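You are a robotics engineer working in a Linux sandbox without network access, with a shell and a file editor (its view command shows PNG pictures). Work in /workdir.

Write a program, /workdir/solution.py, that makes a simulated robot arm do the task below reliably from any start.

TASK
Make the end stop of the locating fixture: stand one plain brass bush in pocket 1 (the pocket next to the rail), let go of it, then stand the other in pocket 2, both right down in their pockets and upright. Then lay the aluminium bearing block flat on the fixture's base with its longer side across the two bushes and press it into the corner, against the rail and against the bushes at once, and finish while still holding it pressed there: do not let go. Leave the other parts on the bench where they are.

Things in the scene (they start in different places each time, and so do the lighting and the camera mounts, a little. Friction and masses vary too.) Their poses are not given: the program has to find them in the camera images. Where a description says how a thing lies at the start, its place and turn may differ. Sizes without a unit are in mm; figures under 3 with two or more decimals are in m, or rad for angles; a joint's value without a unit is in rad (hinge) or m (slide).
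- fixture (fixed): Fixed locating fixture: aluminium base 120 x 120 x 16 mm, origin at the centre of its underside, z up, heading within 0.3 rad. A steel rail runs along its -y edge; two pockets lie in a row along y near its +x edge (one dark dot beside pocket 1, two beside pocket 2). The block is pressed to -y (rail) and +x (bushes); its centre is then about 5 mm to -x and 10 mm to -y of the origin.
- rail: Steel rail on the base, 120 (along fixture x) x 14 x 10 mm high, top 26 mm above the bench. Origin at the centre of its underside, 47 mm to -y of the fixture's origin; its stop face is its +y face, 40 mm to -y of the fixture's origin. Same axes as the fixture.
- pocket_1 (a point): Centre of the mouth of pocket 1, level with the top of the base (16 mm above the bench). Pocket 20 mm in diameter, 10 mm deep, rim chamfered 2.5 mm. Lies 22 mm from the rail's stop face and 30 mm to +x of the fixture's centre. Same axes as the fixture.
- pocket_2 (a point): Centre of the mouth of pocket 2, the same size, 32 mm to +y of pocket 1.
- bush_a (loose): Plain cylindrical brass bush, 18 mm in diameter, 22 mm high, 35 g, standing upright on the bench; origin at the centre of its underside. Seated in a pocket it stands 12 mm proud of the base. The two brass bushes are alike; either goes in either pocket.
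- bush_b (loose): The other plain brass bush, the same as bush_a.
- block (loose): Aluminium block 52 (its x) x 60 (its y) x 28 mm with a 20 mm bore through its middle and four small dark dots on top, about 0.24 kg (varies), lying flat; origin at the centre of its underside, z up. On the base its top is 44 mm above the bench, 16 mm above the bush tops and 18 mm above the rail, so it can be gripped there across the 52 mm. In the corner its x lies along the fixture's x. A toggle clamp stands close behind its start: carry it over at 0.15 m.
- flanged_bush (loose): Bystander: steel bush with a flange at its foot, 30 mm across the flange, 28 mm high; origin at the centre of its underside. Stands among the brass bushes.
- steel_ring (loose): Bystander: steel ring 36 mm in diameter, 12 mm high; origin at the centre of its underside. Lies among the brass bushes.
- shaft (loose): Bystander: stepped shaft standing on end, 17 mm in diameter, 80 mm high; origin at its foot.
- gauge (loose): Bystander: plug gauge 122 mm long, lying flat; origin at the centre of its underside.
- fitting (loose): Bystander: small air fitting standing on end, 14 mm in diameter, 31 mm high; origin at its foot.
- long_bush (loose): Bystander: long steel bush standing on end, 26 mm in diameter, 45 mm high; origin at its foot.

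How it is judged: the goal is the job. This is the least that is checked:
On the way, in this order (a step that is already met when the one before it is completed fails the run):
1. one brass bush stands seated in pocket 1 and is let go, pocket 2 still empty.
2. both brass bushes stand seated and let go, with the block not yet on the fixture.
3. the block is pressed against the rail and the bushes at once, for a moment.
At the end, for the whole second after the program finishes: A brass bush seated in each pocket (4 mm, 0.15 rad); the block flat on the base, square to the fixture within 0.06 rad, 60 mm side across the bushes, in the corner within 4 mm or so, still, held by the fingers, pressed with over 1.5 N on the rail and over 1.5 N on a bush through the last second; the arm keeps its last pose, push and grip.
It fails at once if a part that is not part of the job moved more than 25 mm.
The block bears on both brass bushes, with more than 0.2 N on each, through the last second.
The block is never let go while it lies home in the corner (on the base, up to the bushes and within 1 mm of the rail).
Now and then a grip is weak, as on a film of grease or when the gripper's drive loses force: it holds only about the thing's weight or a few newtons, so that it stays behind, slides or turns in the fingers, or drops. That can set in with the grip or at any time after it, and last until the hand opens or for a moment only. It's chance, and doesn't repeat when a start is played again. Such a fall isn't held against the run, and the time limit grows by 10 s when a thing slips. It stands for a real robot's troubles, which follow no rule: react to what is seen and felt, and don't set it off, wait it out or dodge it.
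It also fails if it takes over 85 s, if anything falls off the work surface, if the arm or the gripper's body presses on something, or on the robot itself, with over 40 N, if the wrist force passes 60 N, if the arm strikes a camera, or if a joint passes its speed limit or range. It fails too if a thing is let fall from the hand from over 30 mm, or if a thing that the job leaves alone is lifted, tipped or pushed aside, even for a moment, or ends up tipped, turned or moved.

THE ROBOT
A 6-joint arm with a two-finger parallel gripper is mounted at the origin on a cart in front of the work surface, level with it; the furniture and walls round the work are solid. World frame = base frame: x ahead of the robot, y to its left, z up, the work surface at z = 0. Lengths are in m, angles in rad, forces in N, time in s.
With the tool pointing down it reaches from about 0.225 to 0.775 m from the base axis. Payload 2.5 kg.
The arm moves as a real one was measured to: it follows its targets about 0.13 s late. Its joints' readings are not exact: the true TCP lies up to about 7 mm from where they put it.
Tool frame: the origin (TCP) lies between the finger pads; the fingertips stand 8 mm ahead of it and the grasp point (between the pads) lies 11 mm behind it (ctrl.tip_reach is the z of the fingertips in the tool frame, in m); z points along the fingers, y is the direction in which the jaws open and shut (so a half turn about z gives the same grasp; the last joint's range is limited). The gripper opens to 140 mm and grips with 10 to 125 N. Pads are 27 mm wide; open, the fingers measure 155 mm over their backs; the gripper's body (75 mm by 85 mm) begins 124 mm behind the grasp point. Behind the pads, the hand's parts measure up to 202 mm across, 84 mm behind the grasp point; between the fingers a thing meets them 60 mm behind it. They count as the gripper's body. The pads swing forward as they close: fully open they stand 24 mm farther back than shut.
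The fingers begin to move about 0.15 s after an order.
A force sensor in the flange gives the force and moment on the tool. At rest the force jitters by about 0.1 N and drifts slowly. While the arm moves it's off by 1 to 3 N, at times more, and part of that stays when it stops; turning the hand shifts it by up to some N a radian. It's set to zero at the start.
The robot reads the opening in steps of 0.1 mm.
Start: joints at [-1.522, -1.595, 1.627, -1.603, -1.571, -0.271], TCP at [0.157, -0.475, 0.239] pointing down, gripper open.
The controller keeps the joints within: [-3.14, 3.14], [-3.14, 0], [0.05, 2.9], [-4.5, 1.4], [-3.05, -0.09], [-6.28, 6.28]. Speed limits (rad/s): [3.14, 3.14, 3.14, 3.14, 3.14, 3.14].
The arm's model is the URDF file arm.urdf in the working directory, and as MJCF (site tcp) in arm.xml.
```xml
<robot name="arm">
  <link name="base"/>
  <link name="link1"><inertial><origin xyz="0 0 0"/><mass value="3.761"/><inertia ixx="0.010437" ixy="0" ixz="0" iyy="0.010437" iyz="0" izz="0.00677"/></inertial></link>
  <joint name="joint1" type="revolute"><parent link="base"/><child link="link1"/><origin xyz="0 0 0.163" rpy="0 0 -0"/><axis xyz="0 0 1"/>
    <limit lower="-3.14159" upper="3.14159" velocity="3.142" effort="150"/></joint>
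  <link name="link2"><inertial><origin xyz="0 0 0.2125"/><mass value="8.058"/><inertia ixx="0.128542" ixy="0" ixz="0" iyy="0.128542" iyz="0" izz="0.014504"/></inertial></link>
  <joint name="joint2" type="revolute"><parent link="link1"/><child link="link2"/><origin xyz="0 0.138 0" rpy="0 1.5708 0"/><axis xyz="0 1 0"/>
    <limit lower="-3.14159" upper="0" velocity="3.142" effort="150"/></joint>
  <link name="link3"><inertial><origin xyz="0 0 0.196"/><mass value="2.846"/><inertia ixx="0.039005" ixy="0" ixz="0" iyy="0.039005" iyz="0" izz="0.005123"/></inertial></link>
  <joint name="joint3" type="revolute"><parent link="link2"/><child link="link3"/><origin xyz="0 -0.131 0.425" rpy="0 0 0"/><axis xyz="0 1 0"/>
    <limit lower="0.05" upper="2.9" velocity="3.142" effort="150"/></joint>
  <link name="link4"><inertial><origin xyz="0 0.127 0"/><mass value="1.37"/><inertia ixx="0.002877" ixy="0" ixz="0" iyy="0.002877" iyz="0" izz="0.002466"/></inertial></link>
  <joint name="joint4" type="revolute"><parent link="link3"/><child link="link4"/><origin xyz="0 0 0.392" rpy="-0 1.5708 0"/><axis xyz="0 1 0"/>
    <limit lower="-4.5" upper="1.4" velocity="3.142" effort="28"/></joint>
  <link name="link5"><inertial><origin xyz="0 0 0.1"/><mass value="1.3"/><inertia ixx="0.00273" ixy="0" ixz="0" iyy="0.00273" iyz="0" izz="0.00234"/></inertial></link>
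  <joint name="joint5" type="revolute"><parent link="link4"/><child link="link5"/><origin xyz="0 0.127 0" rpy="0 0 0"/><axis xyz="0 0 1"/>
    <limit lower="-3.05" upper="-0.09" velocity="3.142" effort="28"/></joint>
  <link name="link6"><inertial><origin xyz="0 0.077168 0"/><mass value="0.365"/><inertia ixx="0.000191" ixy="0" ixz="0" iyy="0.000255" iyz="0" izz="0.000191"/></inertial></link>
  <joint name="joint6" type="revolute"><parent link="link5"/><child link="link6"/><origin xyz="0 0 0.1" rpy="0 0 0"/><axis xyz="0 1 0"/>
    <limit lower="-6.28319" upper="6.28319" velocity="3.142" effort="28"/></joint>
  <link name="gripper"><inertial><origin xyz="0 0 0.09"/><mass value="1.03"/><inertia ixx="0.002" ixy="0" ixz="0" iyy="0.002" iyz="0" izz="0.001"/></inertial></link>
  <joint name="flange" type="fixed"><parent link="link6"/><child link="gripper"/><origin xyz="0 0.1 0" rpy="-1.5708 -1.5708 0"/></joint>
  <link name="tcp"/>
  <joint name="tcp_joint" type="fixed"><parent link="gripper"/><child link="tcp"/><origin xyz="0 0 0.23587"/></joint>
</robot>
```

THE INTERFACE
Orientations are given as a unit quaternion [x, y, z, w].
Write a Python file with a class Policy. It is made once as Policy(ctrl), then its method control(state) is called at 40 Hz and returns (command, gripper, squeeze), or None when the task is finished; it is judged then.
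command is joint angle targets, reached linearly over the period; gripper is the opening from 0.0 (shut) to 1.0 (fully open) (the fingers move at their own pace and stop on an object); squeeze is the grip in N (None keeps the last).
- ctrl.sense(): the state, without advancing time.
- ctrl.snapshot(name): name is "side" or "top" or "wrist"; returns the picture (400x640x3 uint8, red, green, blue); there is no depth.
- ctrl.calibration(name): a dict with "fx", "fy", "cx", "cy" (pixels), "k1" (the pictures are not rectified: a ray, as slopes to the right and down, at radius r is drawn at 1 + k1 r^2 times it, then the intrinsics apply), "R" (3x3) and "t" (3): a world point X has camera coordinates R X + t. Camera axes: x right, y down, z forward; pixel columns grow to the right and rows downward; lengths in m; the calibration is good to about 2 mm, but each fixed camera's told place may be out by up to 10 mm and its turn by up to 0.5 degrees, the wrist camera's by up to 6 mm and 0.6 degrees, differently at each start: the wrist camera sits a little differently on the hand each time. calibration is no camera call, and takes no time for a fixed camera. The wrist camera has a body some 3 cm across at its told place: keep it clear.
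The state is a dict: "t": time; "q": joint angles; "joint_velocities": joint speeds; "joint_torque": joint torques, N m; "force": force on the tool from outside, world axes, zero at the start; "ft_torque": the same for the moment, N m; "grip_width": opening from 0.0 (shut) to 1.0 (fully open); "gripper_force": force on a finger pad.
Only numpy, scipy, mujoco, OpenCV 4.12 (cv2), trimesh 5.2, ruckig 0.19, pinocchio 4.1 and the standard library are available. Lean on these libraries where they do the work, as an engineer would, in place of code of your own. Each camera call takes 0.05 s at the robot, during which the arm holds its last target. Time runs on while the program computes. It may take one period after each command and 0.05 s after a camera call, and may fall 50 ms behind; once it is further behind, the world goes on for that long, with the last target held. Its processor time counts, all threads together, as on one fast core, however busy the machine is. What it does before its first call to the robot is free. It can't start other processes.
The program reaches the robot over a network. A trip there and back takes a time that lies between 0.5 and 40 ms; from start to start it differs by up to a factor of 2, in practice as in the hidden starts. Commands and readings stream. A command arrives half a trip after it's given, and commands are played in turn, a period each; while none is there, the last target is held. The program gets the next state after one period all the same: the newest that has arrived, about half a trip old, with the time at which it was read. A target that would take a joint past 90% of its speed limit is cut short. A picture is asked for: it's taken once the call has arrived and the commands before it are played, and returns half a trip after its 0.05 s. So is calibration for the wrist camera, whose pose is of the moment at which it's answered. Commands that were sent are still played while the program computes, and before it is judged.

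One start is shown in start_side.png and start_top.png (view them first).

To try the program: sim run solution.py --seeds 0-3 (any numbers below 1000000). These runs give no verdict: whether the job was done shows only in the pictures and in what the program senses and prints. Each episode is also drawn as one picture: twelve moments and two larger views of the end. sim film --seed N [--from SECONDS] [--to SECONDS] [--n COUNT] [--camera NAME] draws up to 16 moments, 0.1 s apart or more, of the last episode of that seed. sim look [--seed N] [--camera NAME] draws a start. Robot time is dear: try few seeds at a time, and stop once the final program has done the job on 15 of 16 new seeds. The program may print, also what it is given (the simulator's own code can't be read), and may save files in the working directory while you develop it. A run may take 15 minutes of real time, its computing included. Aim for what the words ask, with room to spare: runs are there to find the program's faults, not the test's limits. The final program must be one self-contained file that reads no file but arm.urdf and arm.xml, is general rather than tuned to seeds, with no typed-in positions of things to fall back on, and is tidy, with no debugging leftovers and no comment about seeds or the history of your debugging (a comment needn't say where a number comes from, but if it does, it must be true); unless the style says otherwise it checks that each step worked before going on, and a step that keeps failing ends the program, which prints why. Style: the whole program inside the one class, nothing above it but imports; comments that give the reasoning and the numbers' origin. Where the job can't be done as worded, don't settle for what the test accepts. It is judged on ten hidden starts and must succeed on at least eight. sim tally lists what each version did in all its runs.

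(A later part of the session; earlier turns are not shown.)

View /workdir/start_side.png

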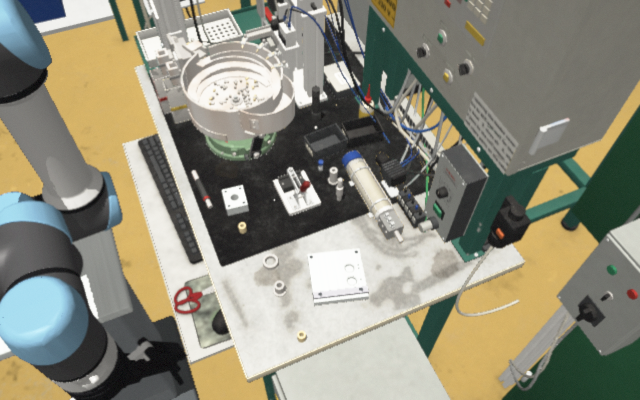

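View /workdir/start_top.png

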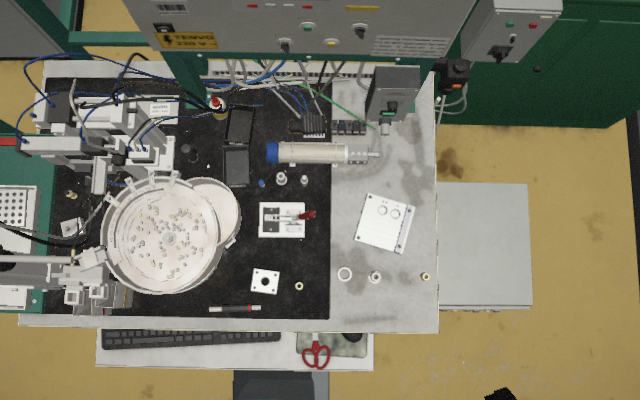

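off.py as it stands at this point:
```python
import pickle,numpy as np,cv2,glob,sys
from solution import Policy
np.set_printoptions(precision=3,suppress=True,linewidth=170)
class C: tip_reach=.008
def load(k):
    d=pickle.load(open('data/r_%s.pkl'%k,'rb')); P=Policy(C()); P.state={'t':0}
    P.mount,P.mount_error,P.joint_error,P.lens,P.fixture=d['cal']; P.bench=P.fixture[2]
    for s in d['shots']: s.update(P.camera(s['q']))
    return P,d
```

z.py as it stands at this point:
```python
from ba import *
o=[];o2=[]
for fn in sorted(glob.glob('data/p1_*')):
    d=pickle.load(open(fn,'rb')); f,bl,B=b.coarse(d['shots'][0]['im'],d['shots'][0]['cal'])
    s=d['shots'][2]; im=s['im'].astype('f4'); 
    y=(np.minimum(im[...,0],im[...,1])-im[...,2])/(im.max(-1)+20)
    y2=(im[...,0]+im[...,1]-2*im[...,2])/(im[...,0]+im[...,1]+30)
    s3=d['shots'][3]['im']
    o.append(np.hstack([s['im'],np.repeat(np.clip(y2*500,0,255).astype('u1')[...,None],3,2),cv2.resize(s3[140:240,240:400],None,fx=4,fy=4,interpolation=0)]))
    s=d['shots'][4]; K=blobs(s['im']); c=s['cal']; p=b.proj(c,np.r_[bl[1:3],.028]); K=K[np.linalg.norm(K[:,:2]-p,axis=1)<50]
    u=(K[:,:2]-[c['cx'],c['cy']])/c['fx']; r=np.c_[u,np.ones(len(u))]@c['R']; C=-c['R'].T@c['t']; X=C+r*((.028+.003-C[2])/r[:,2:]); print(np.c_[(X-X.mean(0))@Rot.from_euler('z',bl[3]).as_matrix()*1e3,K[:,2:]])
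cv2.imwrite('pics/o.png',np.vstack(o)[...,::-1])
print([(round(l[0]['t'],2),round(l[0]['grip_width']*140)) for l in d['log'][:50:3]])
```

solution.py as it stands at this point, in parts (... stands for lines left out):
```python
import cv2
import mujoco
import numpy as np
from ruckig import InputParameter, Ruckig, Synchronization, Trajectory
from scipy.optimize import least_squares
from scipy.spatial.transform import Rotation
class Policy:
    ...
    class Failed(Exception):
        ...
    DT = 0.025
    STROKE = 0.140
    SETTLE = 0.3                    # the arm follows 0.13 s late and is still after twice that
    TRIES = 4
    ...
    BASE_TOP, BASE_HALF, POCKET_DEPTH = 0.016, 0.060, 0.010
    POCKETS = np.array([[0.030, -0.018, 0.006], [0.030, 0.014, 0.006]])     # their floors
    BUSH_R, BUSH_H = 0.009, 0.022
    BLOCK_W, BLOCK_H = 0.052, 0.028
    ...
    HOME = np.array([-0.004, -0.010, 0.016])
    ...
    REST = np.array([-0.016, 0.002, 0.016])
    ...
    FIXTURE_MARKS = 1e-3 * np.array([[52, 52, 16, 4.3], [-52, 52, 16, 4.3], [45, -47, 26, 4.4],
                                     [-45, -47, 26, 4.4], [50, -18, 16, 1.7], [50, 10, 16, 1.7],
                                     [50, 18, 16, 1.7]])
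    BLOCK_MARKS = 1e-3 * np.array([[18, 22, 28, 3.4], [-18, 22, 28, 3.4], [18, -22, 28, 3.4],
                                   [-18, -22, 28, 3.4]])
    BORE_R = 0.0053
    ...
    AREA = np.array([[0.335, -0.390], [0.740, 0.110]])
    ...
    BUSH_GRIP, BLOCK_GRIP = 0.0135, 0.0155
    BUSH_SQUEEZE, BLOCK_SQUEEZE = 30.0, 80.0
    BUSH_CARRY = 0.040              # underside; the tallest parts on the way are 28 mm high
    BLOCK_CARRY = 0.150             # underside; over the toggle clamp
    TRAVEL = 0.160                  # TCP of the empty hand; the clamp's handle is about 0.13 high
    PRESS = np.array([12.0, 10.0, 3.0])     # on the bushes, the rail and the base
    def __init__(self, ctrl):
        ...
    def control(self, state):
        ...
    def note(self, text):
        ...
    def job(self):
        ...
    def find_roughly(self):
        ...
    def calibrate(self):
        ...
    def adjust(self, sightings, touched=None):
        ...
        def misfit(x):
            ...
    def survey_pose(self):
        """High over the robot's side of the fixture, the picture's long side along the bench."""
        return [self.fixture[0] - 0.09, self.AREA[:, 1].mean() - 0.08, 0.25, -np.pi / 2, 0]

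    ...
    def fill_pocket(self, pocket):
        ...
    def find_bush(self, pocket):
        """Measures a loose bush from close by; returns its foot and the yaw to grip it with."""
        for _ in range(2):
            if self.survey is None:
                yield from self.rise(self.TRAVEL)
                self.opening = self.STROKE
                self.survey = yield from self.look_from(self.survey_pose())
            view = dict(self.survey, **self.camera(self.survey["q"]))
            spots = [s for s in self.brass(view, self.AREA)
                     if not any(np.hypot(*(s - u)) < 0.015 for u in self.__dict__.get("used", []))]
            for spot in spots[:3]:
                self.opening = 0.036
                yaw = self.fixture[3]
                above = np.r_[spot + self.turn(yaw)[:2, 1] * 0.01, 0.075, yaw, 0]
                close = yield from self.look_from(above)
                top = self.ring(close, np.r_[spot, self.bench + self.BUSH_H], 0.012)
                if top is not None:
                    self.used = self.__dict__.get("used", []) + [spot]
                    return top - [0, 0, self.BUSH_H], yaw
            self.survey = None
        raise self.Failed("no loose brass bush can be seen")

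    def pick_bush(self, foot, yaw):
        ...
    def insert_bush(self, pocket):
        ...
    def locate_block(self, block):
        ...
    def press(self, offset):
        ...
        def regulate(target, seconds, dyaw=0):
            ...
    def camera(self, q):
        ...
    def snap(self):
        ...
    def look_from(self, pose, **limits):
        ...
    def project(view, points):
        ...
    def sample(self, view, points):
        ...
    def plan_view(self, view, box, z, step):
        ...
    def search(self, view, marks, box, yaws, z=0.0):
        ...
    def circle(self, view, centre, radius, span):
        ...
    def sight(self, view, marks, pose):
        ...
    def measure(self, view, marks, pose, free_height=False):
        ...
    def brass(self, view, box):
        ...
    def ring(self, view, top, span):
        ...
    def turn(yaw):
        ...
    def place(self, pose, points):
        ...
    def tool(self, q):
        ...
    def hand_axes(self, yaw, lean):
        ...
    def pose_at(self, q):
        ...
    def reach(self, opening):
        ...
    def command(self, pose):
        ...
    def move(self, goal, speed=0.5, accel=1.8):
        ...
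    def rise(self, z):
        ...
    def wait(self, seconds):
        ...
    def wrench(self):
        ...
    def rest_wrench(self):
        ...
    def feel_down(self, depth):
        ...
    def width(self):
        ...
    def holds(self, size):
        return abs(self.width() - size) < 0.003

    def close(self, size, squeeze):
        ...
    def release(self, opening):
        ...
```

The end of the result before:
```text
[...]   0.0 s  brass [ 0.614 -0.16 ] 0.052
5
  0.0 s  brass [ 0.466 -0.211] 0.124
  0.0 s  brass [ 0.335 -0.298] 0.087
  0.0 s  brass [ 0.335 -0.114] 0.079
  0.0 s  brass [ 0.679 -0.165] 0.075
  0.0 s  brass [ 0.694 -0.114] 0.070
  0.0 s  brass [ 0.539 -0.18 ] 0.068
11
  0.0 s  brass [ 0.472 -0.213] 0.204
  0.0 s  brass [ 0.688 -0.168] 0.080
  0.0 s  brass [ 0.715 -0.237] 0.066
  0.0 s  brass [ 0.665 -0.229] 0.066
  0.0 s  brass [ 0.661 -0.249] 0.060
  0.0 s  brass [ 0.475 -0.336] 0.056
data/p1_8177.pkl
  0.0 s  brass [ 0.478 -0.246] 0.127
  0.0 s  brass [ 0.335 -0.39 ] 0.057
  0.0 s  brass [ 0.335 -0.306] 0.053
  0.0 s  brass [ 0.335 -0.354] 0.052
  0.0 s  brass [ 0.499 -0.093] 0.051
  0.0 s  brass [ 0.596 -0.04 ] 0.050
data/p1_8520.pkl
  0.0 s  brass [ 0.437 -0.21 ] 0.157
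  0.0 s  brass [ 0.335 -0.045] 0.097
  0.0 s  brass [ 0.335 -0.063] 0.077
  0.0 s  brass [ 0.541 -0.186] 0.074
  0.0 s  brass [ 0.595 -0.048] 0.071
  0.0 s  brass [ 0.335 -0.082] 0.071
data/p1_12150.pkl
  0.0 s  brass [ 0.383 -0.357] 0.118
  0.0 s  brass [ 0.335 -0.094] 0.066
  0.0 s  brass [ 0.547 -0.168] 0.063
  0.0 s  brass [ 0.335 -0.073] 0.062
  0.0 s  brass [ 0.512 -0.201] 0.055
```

```bash
cd /workdir; cat > z.py <<'E'
from off import *
P,d=load(8520)
def brass(view,box):
    step=.001
    plan,points=P.plan_view(view,box,P.bench+.011,step)
    im=view['image'][::4,::4].reshape(-1,3).astype('f4')
    r,g,b=plan.transpose(2,0,1)
    y=((r+g)/2-b)/((r+g)/2+20)
    pale=(g>90)&(g<240)&(y<.25)
    ref=np.median(y[pale])
    m=(np.clip((y-ref-.08)/.08,0,1)*(g>.7*r)*(g<1.05*r)*(r>50)).astype('f4')
    dist=step*np.hypot(*np.mgrid[-20:21,-20:21]); inner,outer=dist<.010,(dist>.015)&(dist<.019)
    i,a=(cv2.filter2D(m,-1,k/k.sum()) for k in(inner,outer)); s=i-2*a; out=[]
    for _ in range(4):
        p=points.reshape(-1,3)[s.argmax(),:2]; out.append((*p,s.max())); s[np.linalg.norm(points[...,:2]-p,axis=-1)<.018]=0
    print('%.2f'%ref,np.array(out).ravel()); return (m*255).astype('u1')
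o=[]
for i in(0,3,4,5,6,11): o.append(brass(d['shots'][i],P.AREA))
for fn in glob.glob('data/p1*'):
    print(fn);d=pickle.load(open(fn,'rb'))
    for s in d['shots'][2:4]:o.append(brass(dict(s['cal'],image=s['im']),P.AREA))
cv2.imwrite('pics/o.png',np.vstack([np.hstack(o[i:i+4]) for i in(0,4,8)]))
E
python z.py
```

View /workdir/pics/o.png

```text
0.11 [ 0.438 -0.202  0.787  0.414 -0.347  0.69   0.738 -0.097  0.134  0.739 -0.174  0.124]
0.12 [ 0.438 -0.204  0.582  0.335 -0.137  0.196  0.337 -0.198  0.176  0.336 -0.159  0.135]
0.11 [ 0.463 -0.21   0.827  0.414 -0.347  0.696  0.738 -0.143  0.134  0.738 -0.1    0.134]
0.12 [ 0.465 -0.212  0.677  0.336 -0.221  0.174  0.335 -0.117  0.171  0.336 -0.169  0.142]
0.10 [ 0.412 -0.35   0.534  0.461 -0.221  0.495  0.335 -0.183  0.079  0.335 -0.387  0.036]
0.12 [ 0.472 -0.213  0.972  0.731 -0.241  0.013  0.465 -0.241  0.     0.477 -0.343  0.   ]
data/p1_8177.pkl
0.08 [ 0.478 -0.244  0.78   0.336 -0.192  0.19   0.336 -0.269  0.189  0.501 -0.097  0.176]
0.07 [ 0.514 -0.092  0.905  0.346 -0.202  0.122  0.347 -0.071  0.088  0.347 -0.112  0.079]
data/p1_8520.pkl
0.12 [ 0.437 -0.21   0.928  0.412 -0.357  0.389  0.335 -0.199  0.127  0.335 -0.032  0.078]
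0.10 [ 0.411 -0.358  0.603  0.335 -0.221  0.078  0.335 -0.256  0.048  0.335 -0.333  0.046]
data/p1_12150.pkl
0.06 [ 0.382 -0.358  0.55   0.335 -0.37   0.035  0.335 -0.352  0.03   0.739 -0.161  0.024]
0.06 [ 0.382 -0.354  0.902  0.38  -0.23   0.     0.38  -0.273  0.     0.381 -0.315  0.   ]
```

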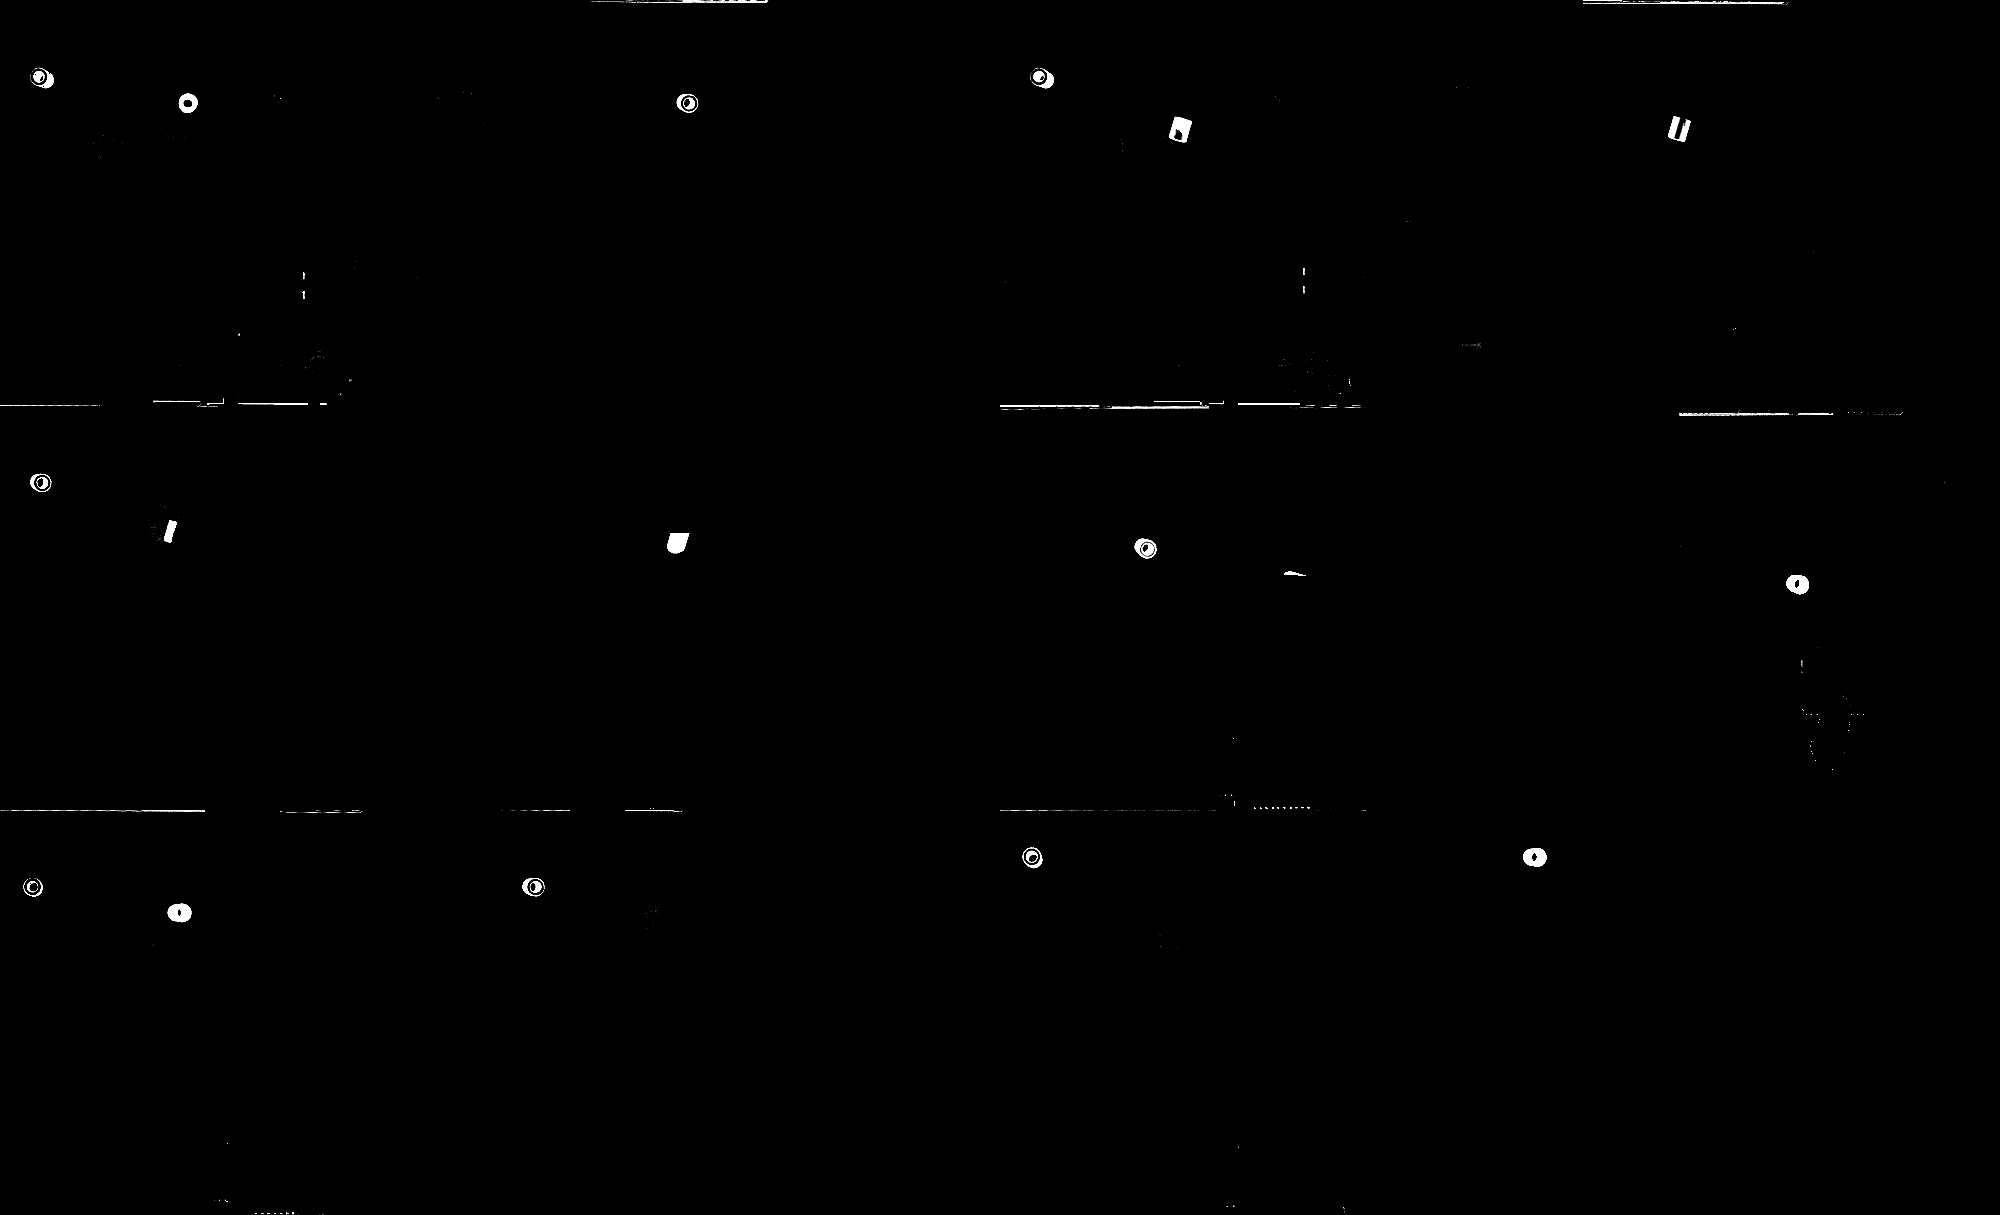

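```bash
cd /workdir; python - <<'E'
import re
s=open('solution.py').read()
a=s.index('    def brass('); b=s.index('    def ring(')
s=s[:a]+'''    def brass(self, view):
        """Places of bush-sized patches of brass, the clearest first."""
        step = 0.0015
        plan, points = self.plan_view(view, self.AREA, self.bench + self.BUSH_H / 2, step)
        red, green, blue = plan.transpose(2, 0, 1)
        # Lack of blue as a share of brightness is alike in light and shade. The pale bench gives
        # the tint of the light; brass lies about 0.2 above that and steel level with it.
        yellow = 1 - (blue + 20) / ((red + green) / 2 + 20)
        pale = (green > 90) & (green < 240) & (yellow < 0.25)
        tint = np.median(yellow[pale]) if pale.any() else 0.1
        mask = ((yellow - tint - 0.08) / 0.08).clip(0, 1) * (green > 0.7 * red) * (green < 1.05 * red) * (red > 50)
        mask = cv2.morphologyEx(mask.astype(np.float32), cv2.MORPH_CLOSE, np.ones((3, 3)))  # fills in glare
        distance = step * np.hypot(*np.mgrid[-13:14, -13:14])
        inner, outer = distance < 0.010, (distance > 0.015) & (distance < 0.019)
        score = cv2.filter2D(mask, -1, inner / inner.sum() - 2 * outer / outer.sum(), borderType=cv2.BORDER_CONSTANT)
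        spots = []
        while score.max() > 0.35:
            spots.append(points.reshape(-1, 3)[score.argmax(), :2])
            score[np.linalg.norm(points[..., :2] - spots[-1], axis=-1) < 0.017] = 0
        return spots

'''+s[b:]
s=s.replace('self.brass(view, self.AREA)','self.brass(view)').replace("abs(self.width() - size) < 0.003","-0.009 < self.width() - size < 0.002")
s=s.replace("[self.fixture[0] - 0.09, self.AREA[:, 1].mean() - 0.08,","[0.49, -0.22,")
open('solution.py','w').write(s)
E
cat solution.py dbg.py > dev.py; sim run dev.py --seeds 5
```

```text
seed 5: ran (45.38 s, 0.05 s of it while the program computed)
  peaks (forces smoothed over 0.04 s; joint_speed as a share of its limit): {'wrist_N': 16.48, 'joint_speed': 0.75}
  printed:
    cal [4, 7, 7] [-4.6  -3.23 -2.38 -2.62 -2.82 -0.36] [ 0.    4.39  2.43  1.14  0.02 -0.17] [ 633.49 -230.46    0.67 -132.54] rms 0.06
      7.9 s  ring 0.59
     12.0 s  ring 0.52
     12.0 s  in hand [ 0.31 -0.46  0.58]
     13.9 s  seat [ 0.09 -0.28  2.88]
     15.0 s  ring 0.57
     15.0 s  seated [-0.07  0.5  22.  ]
     15.0 s  a bush is seated in pocket 1
     16.2 s  ring 0.62
     20.2 s  ring 0.55
     20.2 s  in hand [ 0.03 -0.25  0.58]
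     21.8 s  seat [ 0.07 -0.01  5.65]
     22.9 s  ring 0.61
     22.9 s  seated [-0.07  0.5  22.  ]
     22.9 s  a bush is seated in pocket 2
     25.6 s  block [ 0.47 -0.05  0.   -0.3 ] [ 0.47 -0.06  0.   -0.3 ]
     29.7 s  held [  0.09  -0.06 -22.53] -0.0019348423243395196 hang 0.021248606128169412
     30.5 s  [-0.14 -0.1   0.01] [ 0.01 -0.   -0.01] at [-8.66 -7.92 17.47] -0.0 79.6 47.7
     30.6 s  [0.22 0.12 0.18] [-0.   -0.01 -0.  ] at [-8.66 -7.93 17.45] 0.0 79.6 47.7
     30.7 s  [ 0.17 -0.09 -0.03] [ 0.01  0.01 -0.01] at [-8.66 -7.92 17.34] 0.0 79.6 47.7
     30.8 s  [ 0.12 -0.02  0.11] [ 0.    0.01 -0.  ] at [-8.66 -7.92 17.21] -0.0 79.6 47.7
     30.9 s  [ 0.15 -0.14 -0.08] [-0.01  0.01 -0.01] at [-8.66 -7.92 17.06] -0.0 79.6 47.7
     31.0 s  [ 0.26 -0.01 -0.48] [-0.01  0.01 -0.  ] at [-8.66 -7.93 16.92] -0.0 79.6 47.7
     31.1 s  [ 0.42 -0.07 -0.27] [ 0.01 -0.01  0.  ] at [-8.66 -7.92 16.76] 0.0 79.6 47.7
     31.2 s  [ 0.18 -0.03 -0.27] [ 0.    0.02 -0.01] at [-8.66 -7.92 16.59] 0.0 79.6 47.7
     31.3 s  [-0.15 -0.43  0.19] [-0.02  0.01 -0.  ] at [-8.66 -7.93 16.43] 0.0 79.6 47.7
     31.4 s  [ 0.23 -0.45  0.05] [-0.01  0.01 -0.01] at [-8.66 -7.92 16.29] 0.0 79.6 47.7
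     31.5 s  [ 0.19 -0.27 -0.3 ] [-0.02  0.01 -0.01] at [-8.66 -7.92 16.14] -0.0 79.6 47.7
     31.6 s  [-0.16 -0.58 -0.12] [-0.04  0.02 -0.01] at [-8.66 -7.92 15.98] 0.0 79.6 47.7
     31.7 s  [-0.49 -0.37  1.3 ] [-0.02  0.07 -0.01] at [-8.62 -7.93 15.9 ] 0.0 79.7 47.7
     31.8 s  [-0.65 -0.56  2.02] [-0.01  0.11 -0.02] at [-8.57 -7.96 15.88] 0.0 79.8 47.7
     31.9 s  [-0.72 -0.35  2.63] [ 0.01  0.14 -0.02] at [-8.53 -7.98 15.87] 0.0 79.8 47.7
     32.0 s  [-0.88 -0.66  2.91] [ 0.01  0.15 -0.01] at [-8.51 -8.   15.86] -0.0 79.8 47.7
     32.1 s  [-0.88 -0.55  3.34] [ 0.03  0.2  -0.02] at [-8.5  -7.99 15.87] 0.0 79.9 47.7
     32.2 s  [-0.83 -0.41  3.26] [ 0.02  0.19 -0.03] at [-8.5  -8.   15.87] 0.0 79.9 47.7
     32.3 s  [-0.87 -0.39  3.09] [ 0.01  0.19 -0.03] at [-8.51 -8.   15.86] 0.0 79.9 47.7
     32.4 s  [-0.58 -0.57  2.86] [ 0.01  0.18 -0.02] at [-8.51 -7.99 15.86] -0.0 79.9 47.7
     32.5 s  [-1.07 -0.49  2.9 ] [ 0.01  0.18 -0.02] at [-8.51 -7.99 15.86] 0.0 79.9 47.7
     32.6 s  [-0.86 -0.53  2.92] [ 0.02  0.19 -0.02] at [-8.5  -7.99 15.86] 0.0 79.9 47.7
     32.7 s  [-0.9  -0.47  3.32] [ 0.02  0.2  -0.01] at [-8.51 -7.99 15.85] 0.0 79.9 47.7
     32.8 s  [-0.76 -0.26  3.19] [ 0.02  0.2  -0.02] at [-8.5  -7.99 15.88] 0.0 79.9 47.7
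     32.9 s  [-1.12 -0.45  2.87] [ 0.01  0.2  -0.03] at [-8.52 -8.   15.87] 0.0 79.9 47.7
     33.0 s  [-0.95 -0.55  3.11] [ 0.02  0.2  -0.02] at [-8.51 -7.99 15.86] 0.0 79.9 47.7
     33.1 s  [-0.82 -0.79  2.84] [-0.01  0.19 -0.02] at [-8.47 -7.99 15.86] 0.0 79.9 47.7
     33.2 s  [-0.25 -0.66  3.01] [-0.02  0.15 -0.03] at [-8.23 -7.96 15.86] 0.1 79.9 47.7
     33.3 s  [-0.11 -0.6   2.97] [-0.05  0.15 -0.04] at [-7.92 -8.01 15.86] 0.0 79.9 47.7
     33.4 s  [-0.39 -0.91  3.14] [-0.06  0.19 -0.03] at [-7.58 -8.04 15.87] -0.0 79.9 47.7
     33.5 s  [-0.33 -0.69  2.77] [-0.08  0.19 -0.04] at [-7.23 -8.03 15.87] -0.0 79.9 47.7
     33.6 s  [-0.72 -0.77  2.91] [-0.08  0.22 -0.02] at [-6.88 -8.05 15.86] -0.0 79.9 47.7
     33.7 s  [-0.97 -1.1   2.7 ] [-0.09  0.23 -0.03] at [-6.54 -8.04 15.85] -0.0 79.9 47.7
     33.8 s  [-0.53 -1.19  3.34] [-0.08  0.21 -0.04] at [-6.2  -8.05 15.86] -0.0 79.9 47.7
     33.9 s  [-0.41 -0.98  3.3 ] [-0.08  0.2  -0.03] at [-5.86 -8.05 15.85] -0.0 79.9 47.7
     34.0 s  [-0.47 -0.72  3.5 ] [-0.05  0.18 -0.04] at [-5.52 -8.05 15.86] -0.0 79.9 47.7
     34.1 s  [-0.63 -0.23  3.47] [-0.03  0.18 -0.01] at [-5.18 -8.04 15.86] -0.0 79.9 47.7
     34.2 s  [-0.48 -0.43  3.33] [-0.04  0.19 -0.02] at [-4.85 -8.03 15.87] -0.0 79.9 47.7
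     34.3 s  [-0.68 -0.16  2.99] [-0.06  0.23 -0.02] at [-4.52 -8.03 15.88] -0.0 79.9 47.7
     34.4 s  [-1.3  -0.42  3.28] [-0.08  0.39 -0.01] at [-4.21 -8.05 15.89] -0.0 79.9 47.7
     34.5 s  [-2.34 -0.72  3.7 ] [-0.07  0.78 -0.01] at [-3.93 -8.06 15.89] -0.1 79.9 47.7
     34.6 s  [-4.08 -0.51  4.54] [-0.04  1.37 -0.01] at [-3.78 -8.06 15.88] -0.1 80.0 47.7
     34.7 s  [-5.54 -0.49  5.01] [-0.05  1.86  0.02] at [-3.66 -8.09 15.9 ] -0.1 80.1 47.7
     34.8 s  [-6.88 -0.5   5.16] [-0.07  2.2   0.01] at [-3.57 -8.1  15.93] -0.1 80.1 47.7
     34.9 s  [-7.11 -0.56  4.83] [-0.1   2.43  0.03] at [-3.5  -8.11 15.95] -0.1 80.1 47.7
     35.0 s  [-7.8  -0.34  4.59] [-0.14  2.65  0.03] at [-3.45 -8.12 15.97] -0.2 80.1 47.7
     35.1 s  [-8.31 -0.81  4.36] [-0.15  2.8   0.03] at [-3.39 -8.11 15.99] -0.2 80.1 47.7
     35.2 s  [-8.9  -0.68  4.09] [-0.17  2.98  0.04] at [-3.35 -8.12 16.01] -0.2 80.1 47.7
     35.3 s  [-9.09 -0.87  3.73] [-0.2   3.08  0.03] at [-3.31 -8.12 16.03] -0.2 80.1 47.7
     35.4 s  [-9.78 -0.87  3.64] [-0.19  3.25  0.04] at [-3.28 -8.13 16.03] -0.2 80.1 47.7
     35.5 s  wiggle
     35.5 s  [-9.83 -1.04  3.77] [-0.2   3.39  0.04] at [-3.25 -8.12 16.04] -0.2 80.1 47.7
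     35.6 s  [-10.61  -1.2    3.79] [-0.21  3.47  0.03] at [-3.23 -8.13 16.05] 0.0 80.1 47.7
     35.7 s  [-10.18  -1.38   3.37] [-0.3   3.49  0.02] at [-3.19 -8.14 16.07] 1.3 80.1 47.7
     35.8 s  [-10.63  -1.31   3.37] [-0.33  3.56  0.  ] at [-3.18 -8.17 16.07] 3.1 80.1 47.7
     35.9 s  [-10.67  -1.26   3.18] [-0.36  3.59 -0.  ] at [-3.14 -8.19 16.08] 5.1 80.1 47.7
     36.0 s  [-10.75  -1.13   3.25] [-0.37  3.61 -0.02] at [-3.13 -8.2  16.08] 7.0 80.1 47.7
     36.1 s  [-10.72  -1.19   3.05] [-0.4   3.69 -0.04] at [-3.1  -8.22 16.08] 9.0 80.1 47.7
     36.2 s  [-10.74  -1.05   3.28] [-0.42  3.76 -0.06] at [-3.08 -8.24 16.08] 10.9 80.1 47.7
     36.3 s  [-11.09  -0.89   3.14] [-0.43  3.79 -0.07] at [-3.07 -8.25 16.08] 12.9 80.1 47.7
     36.4 s  [-10.94  -1.47   3.61] [-0.46  3.83 -0.09] at [-3.04 -8.27 16.1 ] 14.9 80.1 47.7
     36.5 s  [-11.07  -1.57   3.53] [-0.5   3.88 -0.11] at [-3.03 -8.29 16.09] 16.8 80.1 47.7
     36.6 s  [-11.11  -1.95   3.14] [-0.55  3.91 -0.14] at [-3.02 -8.3  16.11] 18.3 80.1 47.7
     36.7 s  [-11.41  -1.72   3.09] [-0.5   3.96 -0.12] at [-3.02 -8.27 16.09] 17.7 80.1 47.7
     36.8 s  [-11.34  -1.68   3.3 ] [-0.45  4.02 -0.1 ] at [-3.01 -8.25 16.1 ] 16.0 80.1 47.7
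     36.9 s  [-11.83  -1.74   2.99] [-0.43  4.06 -0.08] at [-3.   -8.23 16.1 ] 14.1 80.1 47.7
     37.0 s  [-11.85  -1.57   3.13] [-0.42  4.09 -0.07] at [-3.01 -8.22 16.09] 12.1 80.1 47.7
     37.1 s  [-11.68  -1.66   2.87] [-0.38  4.1  -0.04] at [-3.   -8.2  16.11] 10.2 80.1 47.7
     37.2 s  [-11.83  -1.64   2.82] [-0.36  4.13 -0.01] at [-3.   -8.2  16.11] 8.2 80.1 47.7
     37.3 s  [-12.46  -1.55   3.1 ] [-0.32  4.15  0.01] at [-3.   -8.18 16.11] 6.2 80.1 47.7
     37.4 s  [-12.48  -1.34   3.27] [-0.3   4.16  0.04] at [-3.   -8.16 16.11] 4.3 80.1 47.7
     37.5 s  [-12.1   -1.48   2.94] [-0.29  4.08  0.04] at [-3.   -8.15 16.13] 2.3 80.1 47.7
     37.6 s  [-11.7   -1.96   3.04] [-0.28  4.06  0.05] at [-3.01 -8.12 16.13] 0.3 80.1 47.7
     37.7 s  [-12.17  -1.77   3.11] [-0.24  4.1   0.08] at [-3.03 -8.11 16.13] -1.6 80.1 47.7
     37.8 s  [-12.09  -1.28   3.08] [-0.21  4.13  0.11] at [-3.03 -8.09 16.13] -3.6 80.1 47.7
     37.9 s  [-11.91  -1.36   3.1 ] [-0.19  4.1   0.11] at [-3.03 -8.08 16.13] -5.6 80.1 47.7
     38.0 s  [-11.64  -0.88   3.61] [-0.13  4.17  0.13] at [-3.03 -8.06 16.14] -7.5 80.1 47.7
     38.1 s  [-11.95  -0.71   3.18] [-0.09  4.21  0.17] at [-3.04 -8.04 16.14] -9.5 80.1 47.7
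     38.2 s  [-12.61  -0.44   3.35] [-0.05  4.26  0.2 ] at [-3.05 -8.03 16.16] -11.5 80.2 47.7
     38.3 s  [-12.5  -0.9   3.5] [-0.04  4.29  0.21] at [-3.08 -8.02 16.16] -13.5 80.2 47.7
     38.4 s  [-12.48  -0.75   3.3 ] [-0.02  4.3   0.23] at [-3.1  -8.01 16.17] -15.5 80.2 47.7
     38.5 s  [-12.55  -0.93   2.94] [-0.    4.31  0.23] at [-3.12 -8.   16.18] -17.4 80.2 47.7
     38.6 s  [-12.33  -1.09   2.83] [0.01 4.33 0.25] at [-3.14 -7.98 16.19] -18.9 80.2 47.7
     38.7 s  [-12.48  -1.01   2.94] [-0.06  4.23  0.22] at [-3.15 -7.99 16.19] -18.3 80.2 47.7
     38.8 s  [-11.76  -1.27   2.44] [-0.09  4.11  0.2 ] at [-3.14 -8.01 16.18] -16.6 80.1 47.7
     38.9 s  [-11.51  -1.54   2.8 ] [-0.13  4.05  0.18] at [-3.11 -8.03 16.2 ] -14.7 80.1 47.7
     39.0 s  [-11.7   -1.29   2.35] [-0.14  4.03  0.18] at [-3.1  -8.04 16.18] -12.7 80.1 47.7
     39.1 s  [-11.64  -1.45   2.73] [-0.17  4.02  0.15] at [-3.09 -8.05 16.16] -10.8 80.1 47.7
     39.2 s  [-11.57  -1.48   2.86] [-0.21  4.    0.13] at [-3.07 -8.07 16.14] -8.8 80.1 47.7
     39.3 s  [-11.51  -1.85   3.07] [-0.23  3.99  0.11] at [-3.05 -8.08 16.15] -6.8 80.1 47.7
     39.4 s  [-11.58  -1.27   2.95] [-0.25  4.    0.09] at [-3.04 -8.1  16.15] -4.9 80.1 47.7
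     39.5 s  rail
     39.5 s  [-11.69  -1.51   2.92] [-0.28  3.98  0.08] at [-3.03 -8.12 16.13] -2.9 80.1 47.7
     39.6 s  [-11.83  -1.35   3.22] [-0.24  4.    0.05] at [-3.03 -8.18 16.12] -1.2 80.1 47.7
     39.7 s  [-12.05  -0.75   3.12] [-0.1   4.09  0.06] at [-3.02 -8.35 16.13] -0.5 80.1 47.7
     39.8 s  [-12.24  -0.23   3.53] [0.12 4.13 0.08] at [-3.01 -8.56 16.14] -0.3 80.1 47.7
     39.9 s  [-12.25   0.48   3.58] [0.31 4.13 0.09] at [-3.01 -8.78 16.14] -0.1 80.1 47.7
     40.0 s  [-12.36   0.81   3.88] [0.45 4.16 0.1 ] at [-3.01 -9.   16.15] -0.1 80.1 47.7
     40.1 s  [-12.32   1.01   3.62] [0.59 4.17 0.11] at [-3.03 -9.21 16.18] -0.0 80.1 47.7
     40.2 s  [-12.1    1.62   3.7 ] [0.74 4.14 0.11] at [-3.05 -9.42 16.19] 0.0 80.1 47.7
     40.3 s  [-11.71   1.37   3.04] [0.69 3.99 0.11] at [-3.05 -9.65 16.18] 0.1 80.1 47.7
     40.4 s  [-11.77   1.33   3.2 ] [0.71 3.93 0.11] at [-3.05 -9.88 16.19] 0.1 80.1 47.7
     40.5 s  [-11.58   1.46   3.13] [0.81 4.01 0.12] at [ -3.03 -10.13  16.21] 0.1 80.0 47.7
     40.6 s  [-11.89   2.67   3.41] [1.22 4.05 0.06] at [ -3.03 -10.26  16.2 ] 0.1 80.1 47.7
     40.7 s  [-11.99   4.14   4.11] [1.62 4.14 0.03] at [ -3.01 -10.31  16.21] 0.2 80.1 47.7
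     40.8 s  [-12.02   4.97   4.15] [ 1.93  4.18 -0.01] at [ -3.01 -10.35  16.23] 0.3 80.2 47.7
     40.9 s  [-12.08   5.48   4.18] [ 2.18  4.15 -0.01] at [ -3.01 -10.4   16.26] 0.4 80.2 47.7
     41.0 s  [-11.71   6.07   3.91] [ 2.37  4.1  -0.03] at [ -3.01 -10.43  16.27] 0.4 80.1 47.7
     41.1 s  [-11.9    6.76   3.79] [ 2.56  4.05 -0.05] at [ -3.01 -10.46  16.31] 0.5 80.1 47.7
     41.2 s  [-11.6    7.26   3.76] [ 2.73  4.01 -0.06] at [ -3.02 -10.48  16.31] 0.5 80.1 47.7
     41.3 s  [-11.13   7.5    3.59] [ 2.86  4.   -0.06] at [ -3.01 -10.51  16.33] 0.6 80.1 47.7
     41.4 s  [-11.57   7.59   3.47] [ 2.98  4.02 -0.07] at [ -3.02 -10.52  16.33] 0.6 80.1 47.7
     41.5 s  [-11.75   8.41   3.45] [ 3.09  4.02 -0.07] at [ -3.01 -10.53  16.34] 0.6 80.1 47.7
     41.6 s  [-11.56   8.24   3.35] [ 3.17  4.04 -0.08] at [ -3.01 -10.53  16.35] 0.7 80.1 47.7
     41.7 s  [-11.77   8.79   3.31] [ 3.25  4.05 -0.08] at [ -2.99 -10.57  16.38] 0.7 80.1 47.7
     41.8 s  [-11.66   9.31   3.38] [ 3.31  4.06 -0.08] at [ -3.   -10.57  16.38] 0.7 80.1 47.7
     41.9 s  [-11.9    8.94   3.39] [ 3.36  4.09 -0.08] at [ -3.   -10.58  16.38] 0.7 80.1 47.7
     42.0 s  [-12.1    9.5    3.28] [ 3.41  4.08 -0.08] at [ -3.   -10.58  16.38] 0.7 80.1 47.7
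     42.1 s  [-11.89   9.35   3.1 ] [ 3.45  4.09 -0.07] at [ -2.99 -10.59  16.39] 0.7 80.1 47.7
     42.2 s  [-12.05   9.38   3.26] [ 3.48  4.11 -0.08] at [ -2.99 -10.59  16.4 ] 0.7 80.1 47.7
     42.3 s  [-11.49   9.36   3.12] [ 3.51  4.1  -0.08] at [ -2.98 -10.59  16.4 ] 0.8 80.1 47.7
     42.4 s  [-11.8    9.29   3.13] [ 3.52  4.1  -0.09] at [ -2.99 -10.61  16.4 ] 0.7 80.1 47.7
     42.5 s  hold
     42.5 s  [-12.01   9.88   3.12] [ 3.56  4.11 -0.09] at [ -2.99 -10.61  16.4 ] 0.8 80.1 47.7
     42.6 s  [-12.13   9.5    3.07] [ 3.58  4.12 -0.09] at [ -2.99 -10.62  16.4 ] 0.8 80.0 47.7
     42.7 s  [-12.09   9.72   3.14] [ 3.59  4.13 -0.09] at [ -2.98 -10.62  16.41] 0.8 80.1 47.7
     42.8 s  [-12.06   9.58   3.13] [ 3.59  4.14 -0.09] at [ -2.99 -10.61  16.4 ] 0.8 80.1 47.7
     42.9 s  [-12.17   9.57   3.15] [ 3.59  4.13 -0.09] at [ -2.98 -10.62  16.41] 0.8 80.1 47.7
     43.0 s  [-12.21   9.9    2.95] [ 3.58  4.12 -0.09] at [ -2.98 -10.61  16.41] 0.8 80.1 47.7
     43.1 s  [-11.89   9.55   3.07] [ 3.59  4.13 -0.09] at [ -2.99 -10.61  16.4 ] 0.8 80.1 47.7
     43.2 s  [-12.13   9.53   3.13] [ 3.58  4.14 -0.09] at [ -2.98 -10.6   16.41] 0.8 80.1 47.7
     43.3 s  [-12.02   9.68   3.01] [ 3.59  4.13 -0.09] at [ -2.98 -10.62  16.41] 0.8 80.1 47.7
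     43.4 s  [-12.24   9.67   2.98] [ 3.6   4.13 -0.09] at [ -2.98 -10.62  16.41] 0.8 80.1 47.7
     43.5 s  [-12.15   9.59   3.1 ] [ 3.59  4.13 -0.09] at [ -2.98 -10.62  16.41] 0.8 80.1 47.7
     43.6 s  [-12.17   9.67   3.28] [ 3.59  4.13 -0.08] at [ -2.99 -10.61  16.4 ] 0.8 80.1 47.7
     43.7 s  [-11.74   9.82   3.1 ] [ 3.59  4.12 -0.08] at [ -2.98 -10.61  16.41] 0.8 80.1 47.7
     43.8 s  [-12.1    9.73   3.08] [ 3.6   4.13 -0.09] at [ -2.98 -10.61  16.4 ] 0.8 80.1 47.7
     43.9 s  [-12.32   9.81   3.1 ] [ 3.59  4.13 -0.09] at [ -2.99 -10.61  16.4 ] 0.8 80.1 47.7
    key 8520
seed 5 drawn, picture: /workdir/pics/film_13_5.png
1 run
```

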